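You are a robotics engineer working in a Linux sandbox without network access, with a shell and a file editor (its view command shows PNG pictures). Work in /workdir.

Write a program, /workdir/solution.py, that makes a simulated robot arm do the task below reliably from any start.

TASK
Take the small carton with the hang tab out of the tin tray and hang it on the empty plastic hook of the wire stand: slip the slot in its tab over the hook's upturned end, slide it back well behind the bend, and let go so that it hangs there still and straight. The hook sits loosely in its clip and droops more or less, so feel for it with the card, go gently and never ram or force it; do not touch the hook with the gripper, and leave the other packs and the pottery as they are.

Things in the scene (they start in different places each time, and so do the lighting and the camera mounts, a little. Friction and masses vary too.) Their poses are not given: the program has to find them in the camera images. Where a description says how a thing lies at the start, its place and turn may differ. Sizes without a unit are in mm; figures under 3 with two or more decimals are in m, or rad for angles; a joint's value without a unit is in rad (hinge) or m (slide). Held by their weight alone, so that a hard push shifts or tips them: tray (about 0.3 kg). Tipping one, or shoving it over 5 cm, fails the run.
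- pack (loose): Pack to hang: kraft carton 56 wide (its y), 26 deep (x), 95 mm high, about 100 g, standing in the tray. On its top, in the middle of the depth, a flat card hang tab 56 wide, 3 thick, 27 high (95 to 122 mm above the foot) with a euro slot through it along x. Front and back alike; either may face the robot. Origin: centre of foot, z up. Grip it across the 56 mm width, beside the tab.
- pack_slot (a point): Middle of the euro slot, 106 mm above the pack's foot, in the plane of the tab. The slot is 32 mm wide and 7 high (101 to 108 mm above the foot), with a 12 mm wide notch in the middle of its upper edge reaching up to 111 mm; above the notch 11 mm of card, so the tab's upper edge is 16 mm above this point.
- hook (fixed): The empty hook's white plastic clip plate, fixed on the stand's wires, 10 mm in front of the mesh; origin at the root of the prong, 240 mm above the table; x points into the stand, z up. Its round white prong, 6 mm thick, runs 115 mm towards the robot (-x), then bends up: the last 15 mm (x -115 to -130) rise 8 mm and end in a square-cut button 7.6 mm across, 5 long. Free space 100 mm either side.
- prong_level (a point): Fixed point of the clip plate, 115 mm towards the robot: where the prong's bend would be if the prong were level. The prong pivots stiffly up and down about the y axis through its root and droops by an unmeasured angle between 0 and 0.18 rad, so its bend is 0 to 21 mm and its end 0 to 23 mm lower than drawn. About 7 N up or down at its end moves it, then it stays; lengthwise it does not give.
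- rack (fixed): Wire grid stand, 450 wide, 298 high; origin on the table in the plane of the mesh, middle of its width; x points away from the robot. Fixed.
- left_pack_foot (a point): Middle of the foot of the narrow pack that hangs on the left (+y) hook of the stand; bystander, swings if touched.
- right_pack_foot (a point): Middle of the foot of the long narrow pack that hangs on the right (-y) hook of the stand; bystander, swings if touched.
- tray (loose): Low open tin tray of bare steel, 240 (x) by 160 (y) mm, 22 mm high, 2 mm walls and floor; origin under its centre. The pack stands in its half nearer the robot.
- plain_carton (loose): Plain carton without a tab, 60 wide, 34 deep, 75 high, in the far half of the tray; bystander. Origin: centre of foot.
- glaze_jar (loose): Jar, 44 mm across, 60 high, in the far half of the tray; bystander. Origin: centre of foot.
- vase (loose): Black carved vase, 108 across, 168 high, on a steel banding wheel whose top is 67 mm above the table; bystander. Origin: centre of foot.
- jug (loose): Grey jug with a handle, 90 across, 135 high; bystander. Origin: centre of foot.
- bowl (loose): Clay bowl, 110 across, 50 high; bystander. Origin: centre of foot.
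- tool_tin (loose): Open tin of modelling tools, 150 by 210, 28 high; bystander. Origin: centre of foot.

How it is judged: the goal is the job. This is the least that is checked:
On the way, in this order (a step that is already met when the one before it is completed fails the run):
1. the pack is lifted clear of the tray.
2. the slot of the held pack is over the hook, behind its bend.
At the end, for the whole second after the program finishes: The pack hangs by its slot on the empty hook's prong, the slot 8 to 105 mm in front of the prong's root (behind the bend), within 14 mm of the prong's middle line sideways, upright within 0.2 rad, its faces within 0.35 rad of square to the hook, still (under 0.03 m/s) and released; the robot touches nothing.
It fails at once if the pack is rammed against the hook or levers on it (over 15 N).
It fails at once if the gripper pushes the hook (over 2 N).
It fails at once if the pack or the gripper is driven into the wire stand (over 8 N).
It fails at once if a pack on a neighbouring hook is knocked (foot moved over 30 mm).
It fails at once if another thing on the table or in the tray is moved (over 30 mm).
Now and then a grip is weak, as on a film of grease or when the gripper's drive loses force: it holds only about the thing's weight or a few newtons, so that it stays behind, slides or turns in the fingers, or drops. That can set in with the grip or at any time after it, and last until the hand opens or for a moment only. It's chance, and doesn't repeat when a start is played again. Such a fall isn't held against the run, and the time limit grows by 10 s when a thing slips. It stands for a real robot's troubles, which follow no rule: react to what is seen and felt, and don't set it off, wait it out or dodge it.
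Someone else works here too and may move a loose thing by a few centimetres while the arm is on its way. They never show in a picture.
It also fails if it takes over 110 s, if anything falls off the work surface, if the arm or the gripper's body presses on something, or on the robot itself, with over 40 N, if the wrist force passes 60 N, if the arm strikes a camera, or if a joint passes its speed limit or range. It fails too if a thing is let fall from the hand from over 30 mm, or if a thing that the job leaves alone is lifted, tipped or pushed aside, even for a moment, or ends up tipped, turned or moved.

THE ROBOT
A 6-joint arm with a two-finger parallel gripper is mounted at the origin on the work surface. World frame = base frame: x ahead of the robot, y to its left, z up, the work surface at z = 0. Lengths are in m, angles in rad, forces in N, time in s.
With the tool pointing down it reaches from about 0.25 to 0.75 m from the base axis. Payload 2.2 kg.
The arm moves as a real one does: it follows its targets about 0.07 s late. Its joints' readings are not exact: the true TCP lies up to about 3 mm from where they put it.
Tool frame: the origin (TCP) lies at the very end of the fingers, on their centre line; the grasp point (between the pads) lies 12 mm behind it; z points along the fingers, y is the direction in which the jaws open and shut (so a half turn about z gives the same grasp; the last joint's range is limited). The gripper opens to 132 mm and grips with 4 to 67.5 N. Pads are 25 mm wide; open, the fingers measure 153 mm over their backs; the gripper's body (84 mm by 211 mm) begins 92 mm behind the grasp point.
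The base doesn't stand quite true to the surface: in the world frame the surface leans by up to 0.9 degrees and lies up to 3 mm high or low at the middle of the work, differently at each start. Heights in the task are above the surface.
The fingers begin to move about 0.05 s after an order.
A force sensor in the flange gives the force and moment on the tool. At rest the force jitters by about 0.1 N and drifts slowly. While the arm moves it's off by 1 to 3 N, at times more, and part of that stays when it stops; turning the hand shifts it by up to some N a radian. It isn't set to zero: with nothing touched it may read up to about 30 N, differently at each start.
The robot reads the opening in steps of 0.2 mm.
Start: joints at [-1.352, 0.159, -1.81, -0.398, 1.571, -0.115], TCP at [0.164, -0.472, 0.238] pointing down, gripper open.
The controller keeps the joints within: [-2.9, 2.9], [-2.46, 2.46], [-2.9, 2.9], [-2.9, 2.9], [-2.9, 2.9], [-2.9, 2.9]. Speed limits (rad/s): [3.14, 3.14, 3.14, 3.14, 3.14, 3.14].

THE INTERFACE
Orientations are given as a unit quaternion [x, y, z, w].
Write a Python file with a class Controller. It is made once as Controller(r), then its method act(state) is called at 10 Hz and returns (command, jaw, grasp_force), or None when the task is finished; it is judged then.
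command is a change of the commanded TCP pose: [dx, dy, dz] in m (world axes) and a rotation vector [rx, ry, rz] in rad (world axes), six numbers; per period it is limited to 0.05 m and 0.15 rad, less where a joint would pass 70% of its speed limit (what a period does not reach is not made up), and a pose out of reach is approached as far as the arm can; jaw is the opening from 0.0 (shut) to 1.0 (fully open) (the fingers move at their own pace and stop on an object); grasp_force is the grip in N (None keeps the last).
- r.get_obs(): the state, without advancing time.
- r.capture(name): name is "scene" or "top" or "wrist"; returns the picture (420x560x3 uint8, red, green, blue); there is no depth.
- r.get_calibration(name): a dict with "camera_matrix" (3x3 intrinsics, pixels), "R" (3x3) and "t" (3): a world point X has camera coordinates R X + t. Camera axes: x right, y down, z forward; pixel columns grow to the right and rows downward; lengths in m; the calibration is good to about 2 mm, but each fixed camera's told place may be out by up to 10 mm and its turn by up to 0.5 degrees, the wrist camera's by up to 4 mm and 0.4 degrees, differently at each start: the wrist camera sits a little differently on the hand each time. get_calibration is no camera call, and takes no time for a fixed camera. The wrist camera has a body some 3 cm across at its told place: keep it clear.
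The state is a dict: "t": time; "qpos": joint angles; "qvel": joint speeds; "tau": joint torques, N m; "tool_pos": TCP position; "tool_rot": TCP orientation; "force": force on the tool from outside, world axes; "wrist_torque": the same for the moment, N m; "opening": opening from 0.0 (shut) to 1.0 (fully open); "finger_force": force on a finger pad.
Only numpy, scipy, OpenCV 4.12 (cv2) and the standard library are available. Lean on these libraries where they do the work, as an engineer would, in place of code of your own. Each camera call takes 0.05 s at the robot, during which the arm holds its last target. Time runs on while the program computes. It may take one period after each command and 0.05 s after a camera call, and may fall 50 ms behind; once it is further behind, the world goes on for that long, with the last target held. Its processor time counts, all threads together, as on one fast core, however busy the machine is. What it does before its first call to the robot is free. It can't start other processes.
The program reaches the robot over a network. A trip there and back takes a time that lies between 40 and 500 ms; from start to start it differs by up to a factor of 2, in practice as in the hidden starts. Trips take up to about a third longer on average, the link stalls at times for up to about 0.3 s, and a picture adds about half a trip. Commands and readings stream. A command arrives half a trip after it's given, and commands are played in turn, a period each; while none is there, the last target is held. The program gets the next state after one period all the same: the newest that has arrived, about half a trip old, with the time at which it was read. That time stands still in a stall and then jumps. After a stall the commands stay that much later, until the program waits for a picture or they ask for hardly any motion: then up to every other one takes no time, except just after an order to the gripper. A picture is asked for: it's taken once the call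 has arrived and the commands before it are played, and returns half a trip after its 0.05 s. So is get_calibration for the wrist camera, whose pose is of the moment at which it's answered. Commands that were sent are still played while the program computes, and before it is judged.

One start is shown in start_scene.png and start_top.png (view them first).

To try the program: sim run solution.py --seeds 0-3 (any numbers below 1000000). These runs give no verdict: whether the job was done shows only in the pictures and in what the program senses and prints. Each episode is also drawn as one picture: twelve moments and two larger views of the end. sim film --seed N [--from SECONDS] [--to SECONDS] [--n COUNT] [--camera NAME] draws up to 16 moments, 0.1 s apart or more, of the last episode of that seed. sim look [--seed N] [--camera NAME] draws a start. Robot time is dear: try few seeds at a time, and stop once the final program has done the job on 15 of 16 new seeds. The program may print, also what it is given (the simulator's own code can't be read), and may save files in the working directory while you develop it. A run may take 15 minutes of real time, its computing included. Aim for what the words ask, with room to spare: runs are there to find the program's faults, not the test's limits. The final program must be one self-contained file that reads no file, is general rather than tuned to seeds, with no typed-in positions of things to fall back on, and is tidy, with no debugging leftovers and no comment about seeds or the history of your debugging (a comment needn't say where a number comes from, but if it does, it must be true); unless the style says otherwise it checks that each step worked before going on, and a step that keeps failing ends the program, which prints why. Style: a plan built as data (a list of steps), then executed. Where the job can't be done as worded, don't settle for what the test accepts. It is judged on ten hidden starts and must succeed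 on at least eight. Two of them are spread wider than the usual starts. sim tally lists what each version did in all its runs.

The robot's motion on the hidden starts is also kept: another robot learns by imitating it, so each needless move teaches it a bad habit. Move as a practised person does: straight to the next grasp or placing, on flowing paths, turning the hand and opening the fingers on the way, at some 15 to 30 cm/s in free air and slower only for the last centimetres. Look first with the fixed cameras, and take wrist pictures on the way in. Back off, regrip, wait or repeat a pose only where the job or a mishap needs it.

View /workdir/start_scene.png

View /workdir/start_top.png

```bash
cd /workdir; ls -la; sim --help; sim run --help; sim look --help; sim film --help; nproc; python3 -c "import numpy,scipy,cv2;print(numpy.__version__,scipy.__version__,cv2.__version__)"; pip list 2>/dev/null
```

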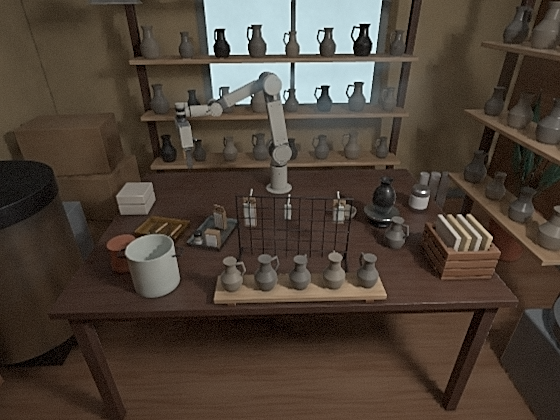

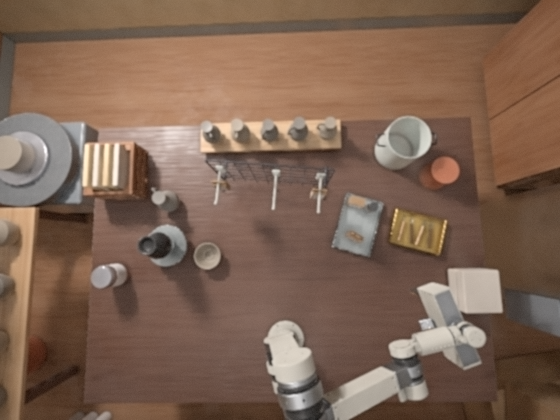

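```text
total 676
drwxr-xr-x  3 agent agent   4096 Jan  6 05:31 .
drwxr-xr-x 23 root  root    4096 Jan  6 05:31 ..
drwxr-xr-x  2 agent agent   4096 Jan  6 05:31 pics
-rw-r--r--  1 agent agent 378413 Jan  1  1970 start_scene.png
-rw-r--r--  1 agent agent 297165 Jan  1  1970 start_top.png
usage: sim [-h] {run,look,film,tally} ...

positional arguments:
  {run,look,film,tally}

options:
  -h, --help            show this help message and exit
usage: sim run [-h] [--seeds SEEDS] [--film] program

positional arguments:
  program

options:
  -h, --help     show this help message and exit
  --seeds SEEDS
  --film
usage: sim look [-h] [--seed SEED] [--camera CAMERA]

options:
  -h, --help       show this help message and exit
  --seed SEED
  --camera CAMERA
usage: sim film [-h] [--seed SEED] [--from START] [--to STOP] [--n N]
                [--camera CAMERA]

options:
  -h, --help       show this help message and exit
  --seed SEED
  --from START
  --to STOP
  --n N
  --camera CAMERA
4
2.3.5 1.16.1 4.12.0
```

```bash
cd /workdir; mkdir -p dev data; cat > dev/probe0.py <<'E'
import numpy as np, cv2, pickle, time, os
class Controller:
    def __init__(s,r):
        s.r=r
    def act(s,st):
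        d={'st':st}
        for n in ['top','scene','wrist']:
            d[n]=s.r.capture(n); d[n+'_cal']=s.r.get_calibration(n)
            print(n,d[n+'_cal'], s.r.get_obs()['t'])
        print(st)
        k=len([f for f in os.listdir('/workdir/data') if f.startswith('p0_')])
        pickle.dump(d,open(f'/workdir/data/p0_{k}.pkl','wb'))
        return None
E
sim run dev/probe0.py --seeds 0-7; ls data pics; sim tally
```

```text
seed 0: ran (3.8 s)
  peaks (forces smoothed over 0.04 s; joint_speed as a share of its limit): {'wrist_N': 0.18, 'joint_speed': 0.0}
  printed:
    top {'camera_matrix': array([[296.60060428,   0.        , 281.62072903],
           [  0.        , 296.60060428, 211.41478886],
           [  0.        ,   0.        ,   1.        ]]), 'R': array([[-0.01017911, -0.99992576, -0.00669738],
           [-0.99287848,  0.01090195, -0.11863165],
           [ 0.11869586,  0.00544212, -0.99291574]]), 't': array([-0.02061787,  0.55605362,  1.2432732 ])} 0.4917
    scene {'camera_matrix': array([[352.98656325,   0.        , 278.2135419 ],
           [  0.        , 352.98656325, 208.04635149],
           [  0.        ,   0.        ,   1.        ]]), 'R': array([[ 0.03068008,  0.99938215,  0.01714812],
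           [ 0.52031576, -0.00132012, -0.85397293],
           [-0.85342267,  0.03512239, -0.52003478]]), 't': array([-0.01062267, -0.13613983,  2.07823604])} 1.1917
    wrist {'camera_matrix': array([[321.24559756,   0.        , 280.23485571],
           [  0.        , 321.24559756, 202.51058938],
           [  0.        ,   0.        ,   1.        ]]), 'R': array([[-0.94490393, -0.32734372, -0.00162703],
           [-0.3171266 ,  0.91415643,  0.25248512],
           [-0.08116206,  0.23909016, -0.96759941]]), 't': array([-0.00070337,  0.45103982,  0.56910517])} 2.2917
    {'t': 0.0, 'qpos': array([-1.35160149,  0.1594463 , -1.81059195, -0.39712658,  1.57080063,
           -0.11461538]), 'qvel': array([ 0.00015964, -0.00021968, -0.00110533, -0.00023337, -0.00063766,
           -0.00055125]), 'tau': array([-4.98045453e-02, -2.25569832e+01,  1.64775059e+01, -3.00005436e+00,
           -1.52102870e-03,  2.37406163e-03]), 'tool_pos': array([ 0.16369781, -0.4719374 ,  0.23762732]), 'tool_rot': array([ 8.14752664e-01, -5.79807707e-01, -7.84513701e-04, -7.09376498e-04]), 'force': array([  3.697918  ,   6.83490156, -11.43107695]), 'wrist_torque': array([ 0.22579706, -0.01688895,  0.06440973]), 'finger_force': 0.0, 'opening': 0.9996524629797523}
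seed 1: ran (2.86 s)
  peaks (forces smoothed over 0.04 s; joint_speed as a share of its limit): {'wrist_N': 0.17, 'joint_speed': 0.0}
  printed:
    top {'camera_matrix': array([[296.60060428,   0.        , 281.62072903],
           [  0.        , 296.60060428, 211.41478886],
           [  0.        ,   0.        ,   1.        ]]), 'R': array([[-0.02028572, -0.9997873 , -0.00371955],
           [-0.99314843,  0.02057899, -0.11503348],
           [ 0.11508556,  0.00136053, -0.99335465]]), 't': array([0.00321613, 0.54607763, 1.26343889])} 0.3083
    scene {'camera_matrix': array([[352.98656325,   0.        , 278.2135419 ],
           [  0.        , 352.98656325, 208.04635149],
           [  0.        ,   0.        ,   1.        ]]), 'R': array([[ 0.04863881,  0.99879089,  0.00714331],
           [ 0.49684185, -0.01798962, -0.86765463],
           [-0.86647703,  0.04575079, -0.4971161 ]]), 't': array([-0.02081695, -0.14020058,  2.06598022])} 0.725
    wrist {'camera_matrix': array([[321.24559756,   0.        , 280.23485571],
           [  0.        , 321.24559756, 202.51058938],
           [  0.        ,   0.        ,   1.        ]]), 'R': array([[-0.94491028, -0.32732545, -0.00161831],
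           [-0.31710556,  0.91415954,  0.25250028],
           [-0.08117037,  0.23910329, -0.96759547]]), 't': array([-0.00070807,  0.45103262,  0.56910176])} 1.4333
    {'t': 0.0, 'qpos': array([-1.35161361,  0.15945762, -1.81059809, -0.39713412,  1.57079188,
           -0.11459649]), 'qvel': array([ 1.02554373e-04,  1.58185110e-04, -4.79355450e-04,  6.00704506e-05,
            6.32370707e-04,  7.35681890e-04]), 'tau': array([ 1.95713469e-01, -1.55157622e+01,  1.64287392e+01, -2.99035375e+00,
            2.53770513e-02,  5.76420391e-03]), 'tool_pos': array([ 0.16368976, -0.47193945,  0.23762028]), 'tool_rot': array([ 8.14743672e-01, -5.79820334e-01, -7.91128173e-04, -7.09439118e-04]), 'force': array([ 0.94254596, -6.71019763, -2.95289982]), 'wrist_torque': array([0.0282405 , 0.00644737, 0.01612086]), 'finger_force': 0.0, 'opening': 0.9996524629797523}
seed 2: ran (3.08 s)
  peaks (forces smoothed over 0.04 s; joint_speed as a share of its limit): {'wrist_N': 0.02, 'joint_speed': 0.0}
  printed:
    top {'camera_matrix': array([[296.60060428,   0.        , 281.62072903],
           [  0.        , 296.60060428, 211.41478886],
           [  0.        ,   0.        ,   1.        ]]), 'R': array([[ 0.01139458, -0.99982053,  0.01513523],
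           [-0.99178896, -0.01322858, -0.12719928],
           [ 0.12737667, -0.01356157, -0.9917617 ]]), 't': array([-0.03461868,  0.55731456,  1.26575346])} 0.3417
    scene {'camera_matrix': array([[352.98656325,   0.        , 278.2135419 ],
           [  0.        , 352.98656325, 208.04635149],
           [  0.        ,   0.        ,   1.        ]]), 'R': array([[ 0.02863251,  0.99956091, -0.00762682],
           [ 0.51915478, -0.02139055, -0.85441252],
           [-0.8542005 ,  0.02050448, -0.51953929]]), 't': array([ 0.00751892, -0.15808442,  2.08100179])} 0.8417
    wrist {'camera_matrix': array([[321.24559756,   0.        , 280.23485571],
           [  0.        , 321.24559756, 202.51058938],
           [  0.        ,   0.        ,   1.        ]]), 'R': array([[-0.94490311, -0.32734532, -0.00177629],
           [-0.31705981,  0.91383652,  0.25372404],
           [-0.08143214,  0.24030782, -0.96727502]]), 't': array([-0.00061147,  0.45026462,  0.56897262])} 1.625
    {'t': 0.0, 'qpos': array([-1.35158033,  0.15945192, -1.81064209, -0.3971334 ,  1.57079763,
           -0.11459045]), 'qvel': array([-2.94403918e-04, -9.24499139e-05,  5.79361766e-04,  4.53366592e-04,
            6.28977387e-04, -5.33712573e-04]), 'tau': array([-1.06621276e-01, -2.25342044e+01,  1.18222906e+01, -2.99946652e+00,
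           -5.77012468e-03, -4.40061656e-03]), 'tool_pos': array([ 0.16370331, -0.47191741,  0.23760375]), 'tool_rot': array([ 8.14751551e-01, -5.79809227e-01, -8.03719267e-04, -7.24616424e-04]), 'force': array([-0.27891999, -2.39726488, -9.86154613]), 'wrist_torque': array([ 0.05440089, -0.14726563,  0.03625897]), 'finger_force': 0.0, 'opening': 0.9996524629797523}
seed 3: ran (3.0 s)
  peaks (forces smoothed over 0.04 s; joint_speed as a share of its limit): {'wrist_N': 0.03, 'joint_speed': 0.0}
  printed:
    top {'camera_matrix': array([[296.60060428,   0.        , 281.62072903],
           [  0.        , 296.60060428, 211.41478886],
           [  0.        ,   0.        ,   1.        ]]), 'R': array([[ 0.02359354, -0.99967588, -0.00956444],
           [-0.99380547, -0.02241356, -0.10885002],
           [ 0.10860036,  0.01207335, -0.99401217]]), 't': array([-0.01427045,  0.53031381,  1.27112253])} 0.325
    scene {'camera_matrix': array([[352.98656325,   0.        , 278.2135419 ],
           [  0.        , 352.98656325, 208.04635149],
           [  0.        ,   0.        ,   1.        ]]), 'R': array([[ 0.02984742,  0.9995499 , -0.00302282],
           [ 0.53356552, -0.01848984, -0.8455566 ],
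           [-0.8452319 ,  0.02362481, -0.53387723]]), 't': array([ 0.01147748, -0.1731728 ,  2.07848305])} 0.8
    wrist {'camera_matrix': array([[321.24559756,   0.        , 280.23485571],
           [  0.        , 321.24559756, 202.51058938],
           [  0.        ,   0.        ,   1.        ]]), 'R': array([[-0.94489966, -0.32735523, -0.00178574],
           [-0.31707087,  0.91383008,  0.25373343],
           [-0.08142911,  0.24031884, -0.96727253]]), 't': array([-0.00060709,  0.45025813,  0.56897653])} 1.5583
    {'t': 0.0, 'qpos': array([-1.35157697,  0.15945756, -1.81064858, -0.39713   ,  1.57082287,
           -0.11459976]), 'qvel': array([-0.000363  ,  0.00030416,  0.00014336,  0.00017771, -0.00021688,
           -0.00035049]), 'tau': array([-2.42029547e-01, -1.55473864e+01,  1.17799239e+01, -2.98262697e+00,
           -1.84830991e-02, -1.07562504e-03]), 'tool_pos': array([ 0.1637106 , -0.47191213,  0.23759754]), 'tool_rot': array([ 8.14755207e-01, -5.79804074e-01, -8.01038471e-04, -7.39190669e-04]), 'force': array([3.28518027, 0.12172362, 0.57034839]), 'wrist_torque': array([-0.01398392, -0.04095373,  0.03521281]), 'finger_force': 0.0, 'opening': 0.9996524629797523}
seed 4: ran (3.13 s)
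  peaks (forces smoothed over 0.04 s; joint_speed as a share of its limit): {'wrist_N': 0.18, 'joint_speed': 0.0}
  printed:
    top {'camera_matrix': array([[296.60060428,   0.        , 281.62072903],
           [  0.        , 296.60060428, 211.41478886],
           [  0.        ,   0.        ,   1.        ]]), 'R': array([[ 0.01043659, -0.99984209, -0.01438291],
           [-0.99232777, -0.00858394, -0.12333655],
           [ 0.12319361,  0.01555978, -0.99226066]]), 't': array([-0.00538772,  0.55518892,  1.26117377])} 0.3583
    scene {'camera_matrix': array([[352.98656325,   0.        , 278.2135419 ],
           [  0.        , 352.98656325, 208.04635149],
           [  0.        ,   0.        ,   1.        ]]), 'R': array([[ 0.03399074,  0.99932761, -0.01374588],
           [ 0.49384518, -0.02875169, -0.86907438],
           [-0.86888525,  0.02275215, -0.49449041]]), 't': array([-0.01719759, -0.10558592,  2.08878987])} 0.8833
    wrist {'camera_matrix': array([[321.24559756,   0.        , 280.23485571],
           [  0.        , 321.24559756, 202.51058938],
           [  0.        ,   0.        ,   1.        ]]), 'R': array([[-0.94490927, -0.32732836, -0.00161986],
           [-0.31710936,  0.91416024,  0.25249297],
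           [-0.0811673 ,  0.23909662, -0.96759737]]), 't': array([-0.00070782,  0.45103675,  0.56910167])} 1.6833
    {'t': 0.0, 'qpos': array([-1.35160884,  0.15946003, -1.81059645, -0.39712386,  1.57079597,
           -0.11460065]), 'qvel': array([ 0.00016776,  0.00014535, -0.00017904, -0.00053872, -0.00054157,
            0.00017639]), 'tau': array([ 1.54954524e-01, -1.55733245e+01,  1.64179030e+01, -2.98508511e+00,
            9.30955196e-03, -3.14765874e-03]), 'tool_pos': array([ 0.1636926 , -0.4719364 ,  0.23761809]), 'tool_rot': array([ 8.14746255e-01, -5.79816694e-01, -7.93859772e-04, -7.14651230e-04]), 'force': array([-8.32909807, -0.81937527, -2.44887167]), 'wrist_torque': array([-0.0395417 ,  0.22662487,  0.08093697]), 'finger_force': 0.0, 'opening': 0.9996524629797523}
seed 5: ran (2.98 s)
  peaks (forces smoothed over 0.04 s; joint_speed as a share of its limit): {'wrist_N': 0.02, 'joint_speed': 0.0}
  printed:
    top {'camera_matrix': array([[296.60060428,   0.        , 281.62072903],
           [  0.        , 296.60060428, 211.41478886],
           [  0.        ,   0.        ,   1.        ]]), 'R': array([[-0.01876697, -0.99981628,  0.00389835],
           [-0.99327878,  0.01819857, -0.11430698],
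           [ 0.11421503, -0.00601735, -0.99343783]]), 't': array([-0.01537926,  0.54163989,  1.25088819])} 0.3333
    scene {'camera_matrix': array([[352.98656325,   0.        , 278.2135419 ],
           [  0.        , 352.98656325, 208.04635149],
           [  0.        ,   0.        ,   1.        ]]), 'R': array([[ 0.01979169,  0.99940164,  0.02836633],
           [ 0.51321739,  0.01419337, -0.85814128],
           [-0.85803042,  0.03154216, -0.5126294 ]]), 't': array([ 0.01353601, -0.13776544,  2.0776576 ])} 0.7833
    wrist {'camera_matrix': array([[321.24559756,   0.        , 280.23485571],
           [  0.        , 321.24559756, 202.51058938],
           [  0.        ,   0.        ,   1.        ]]), 'R': array([[-0.94490347, -0.3273443 , -0.00177396],
           [-0.3170585 ,  0.91383778,  0.25372114],
           [-0.08143305,  0.24030443, -0.96727578]]), 't': array([-0.00061252,  0.45026522,  0.56897424])} 1.5417
    {'t': 0.0, 'qpos': array([-1.35158843,  0.15944207, -1.8106464 , -0.39714684,  1.57080595,
           -0.11460963]), 'qvel': array([ 2.08870319e-04,  4.25823643e-04,  9.31498890e-04, -1.51184905e-06,
            6.46814660e-04,  2.00659053e-04]), 'tau': array([-8.41556883e-02, -1.53407983e+01,  1.18291272e+01, -2.99879035e+00,
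           -9.39029353e-03,  2.74839394e-03]), 'tool_pos': array([ 0.16370204, -0.47192021,  0.237609  ]), 'tool_rot': array([ 8.14754770e-01, -5.79804721e-01, -7.93871660e-04, -7.21367340e-04]), 'force': array([ 1.45069242, -7.99796614, -1.60483469]), 'wrist_torque': array([-0.55957658, -0.05629678, -0.24046999]), 'finger_force': 0.0, 'opening': 0.9996524629797523}
seed 6: ran (3.04 s)
  peaks (forces smoothed over 0.04 s; joint_speed as a share of its limit): {'wrist_N': 0.17, 'joint_speed': 0.0}
  printed:
    top {'camera_matrix': array([[296.60060428,   0.        , 281.62072903],
           [  0.        , 296.60060428, 211.41478886],
           [  0.        ,   0.        ,   1.        ]]), 'R': array([[ 1.20410777e-02, -9.99927492e-01,  1.51376183e-04],
           [-9.95520073e-01, -1.20022017e-02, -9.37855604e-02],
           [ 9.37805771e-02,  9.78581192e-04, -9.95592409e-01]]), 't': array([-0.03468075,  0.55456595,  1.26767421])} 0.3333
    scene {'camera_matrix': array([[352.98656325,   0.        , 278.2135419 ],
           [  0.        , 352.98656325, 208.04635149],
           [  0.        ,   0.        ,   1.        ]]), 'R': array([[ 0.03739432,  0.9992749 ,  0.00716468],
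           [ 0.51237844, -0.01301744, -0.8586611 ],
           [-0.85794522,  0.03578008, -0.51249369]]), 't': array([-0.01512808, -0.14256673,  2.07931992])} 0.7833
    wrist {'camera_matrix': array([[321.24559756,   0.        , 280.23485571],
           [  0.        , 321.24559756, 202.51058938],
           [  0.        ,   0.        ,   1.        ]]), 'R': array([[-0.94490896, -0.32732925, -0.0016188 ],
           [-0.3171105 ,  0.91416157,  0.25248673],
           [-0.08116645,  0.23909031, -0.967599  ]]), 't': array([-0.00070774,  0.45104013,  0.56910245])} 1.6
    {'t': 0.0, 'qpos': array([-1.35161752,  0.15944685, -1.81060104, -0.39713512,  1.57078371,
           -0.11459202]), 'qvel': array([-0.00052771,  0.00051157,  0.00072178,  0.00010282, -0.00031419,
            0.00021869]), 'tau': array([ 1.39013318e-01, -2.26592315e+01,  1.64579894e+01, -2.98700088e+00,
            2.09186154e-02,  2.80702169e-03]), 'tool_pos': array([ 0.16368567, -0.47193983,  0.2376245 ]), 'tool_rot': array([ 8.14741246e-01, -5.79823751e-01, -7.90587487e-04, -7.03453877e-04]), 'force': array([-3.45529376,  9.18203111,  0.99959824]), 'wrist_torque': array([ 0.28442378,  0.1246327 , -0.26117874]), 'finger_force': 0.0, 'opening': 0.9996524629797523}
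seed 7: ran (3.94 s)
  peaks (forces smoothed over 0.04 s; joint_speed as a share of its limit): {'wrist_N': 0.03, 'joint_speed': 0.0}
  printed:
    top {'camera_matrix': array([[296.60060428,   0.        , 281.62072903],
           [  0.        , 296.60060428, 211.41478886],
           [  0.        ,   0.        ,   1.        ]]), 'R': array([[ 0.03074853, -0.99921142, -0.02512112],
           [-0.98928021, -0.02683411, -0.14354303],
           [ 0.14275573,  0.02926557, -0.98932519]]), 't': array([-0.01630327,  0.55124233,  1.23461391])} 0.5
    scene {'camera_matrix': array([[352.98656325,   0.        , 278.2135419 ],
           [  0.        , 352.98656325, 208.04635149],
           [  0.        ,   0.        ,   1.        ]]), 'R': array([[ 0.05146866,  0.9986248 , -0.00997399],
           [ 0.51199111, -0.03496004, -0.85827904],
           [-0.85744742,  0.03906788, -0.51308636]]), 't': array([-0.00701111, -0.13923292,  2.04980914])} 1.225
    wrist {'camera_matrix': array([[321.24559756,   0.        , 280.23485571],
           [  0.        , 321.24559756, 202.51058938],
           [  0.        ,   0.        ,   1.        ]]), 'R': array([[-0.94490131, -0.3273505 , -0.00178008],
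           [-0.31706555,  0.91383395,  0.25372613],
           [-0.08143068,  0.24031055, -0.96727446]]), 't': array([-0.00061065,  0.45025797,  0.56897367])} 2.4167
    {'t': 0.0, 'qpos': array([-1.35158935,  0.15945172, -1.81064804, -0.39714516,  1.57081026,
           -0.11460751]), 'qvel': array([-4.62473019e-04, -2.07980303e-05,  2.00140021e-05, -3.92729178e-04,
            4.75267557e-04, -7.66229554e-04]), 'tau': array([-1.84127719e-01, -2.25126494e+01,  1.18203437e+01, -2.98780132e+00,
           -1.76346561e-02, -8.47168684e-03]), 'tool_pos': array([ 0.16370246, -0.471919  ,  0.23760321]), 'tool_rot': array([ 8.14753877e-01, -5.79805963e-01, -7.97246925e-04, -7.27306501e-04]), 'force': array([ 1.94679107, -6.4324627 ,  0.67986304]), 'wrist_torque': array([-0.13947308, -0.05703982, -0.07306204]), 'finger_force': 0.0, 'opening': 0.9996524629797523}
8 run
data:
p0_0.pkl
p0_1.pkl
p0_2.pkl
p0_3.pkl
p0_4.pkl
p0_5.pkl
p0_6.pkl
p0_7.pkl

pics:
version 1, dev/probe0.py: 8 runs, on seeds 0-7; peak wrist force 0 N, highest fall 0 mm, largest shift of a thing to be left alone 0 mm
The program as it stands hasn't run.
```

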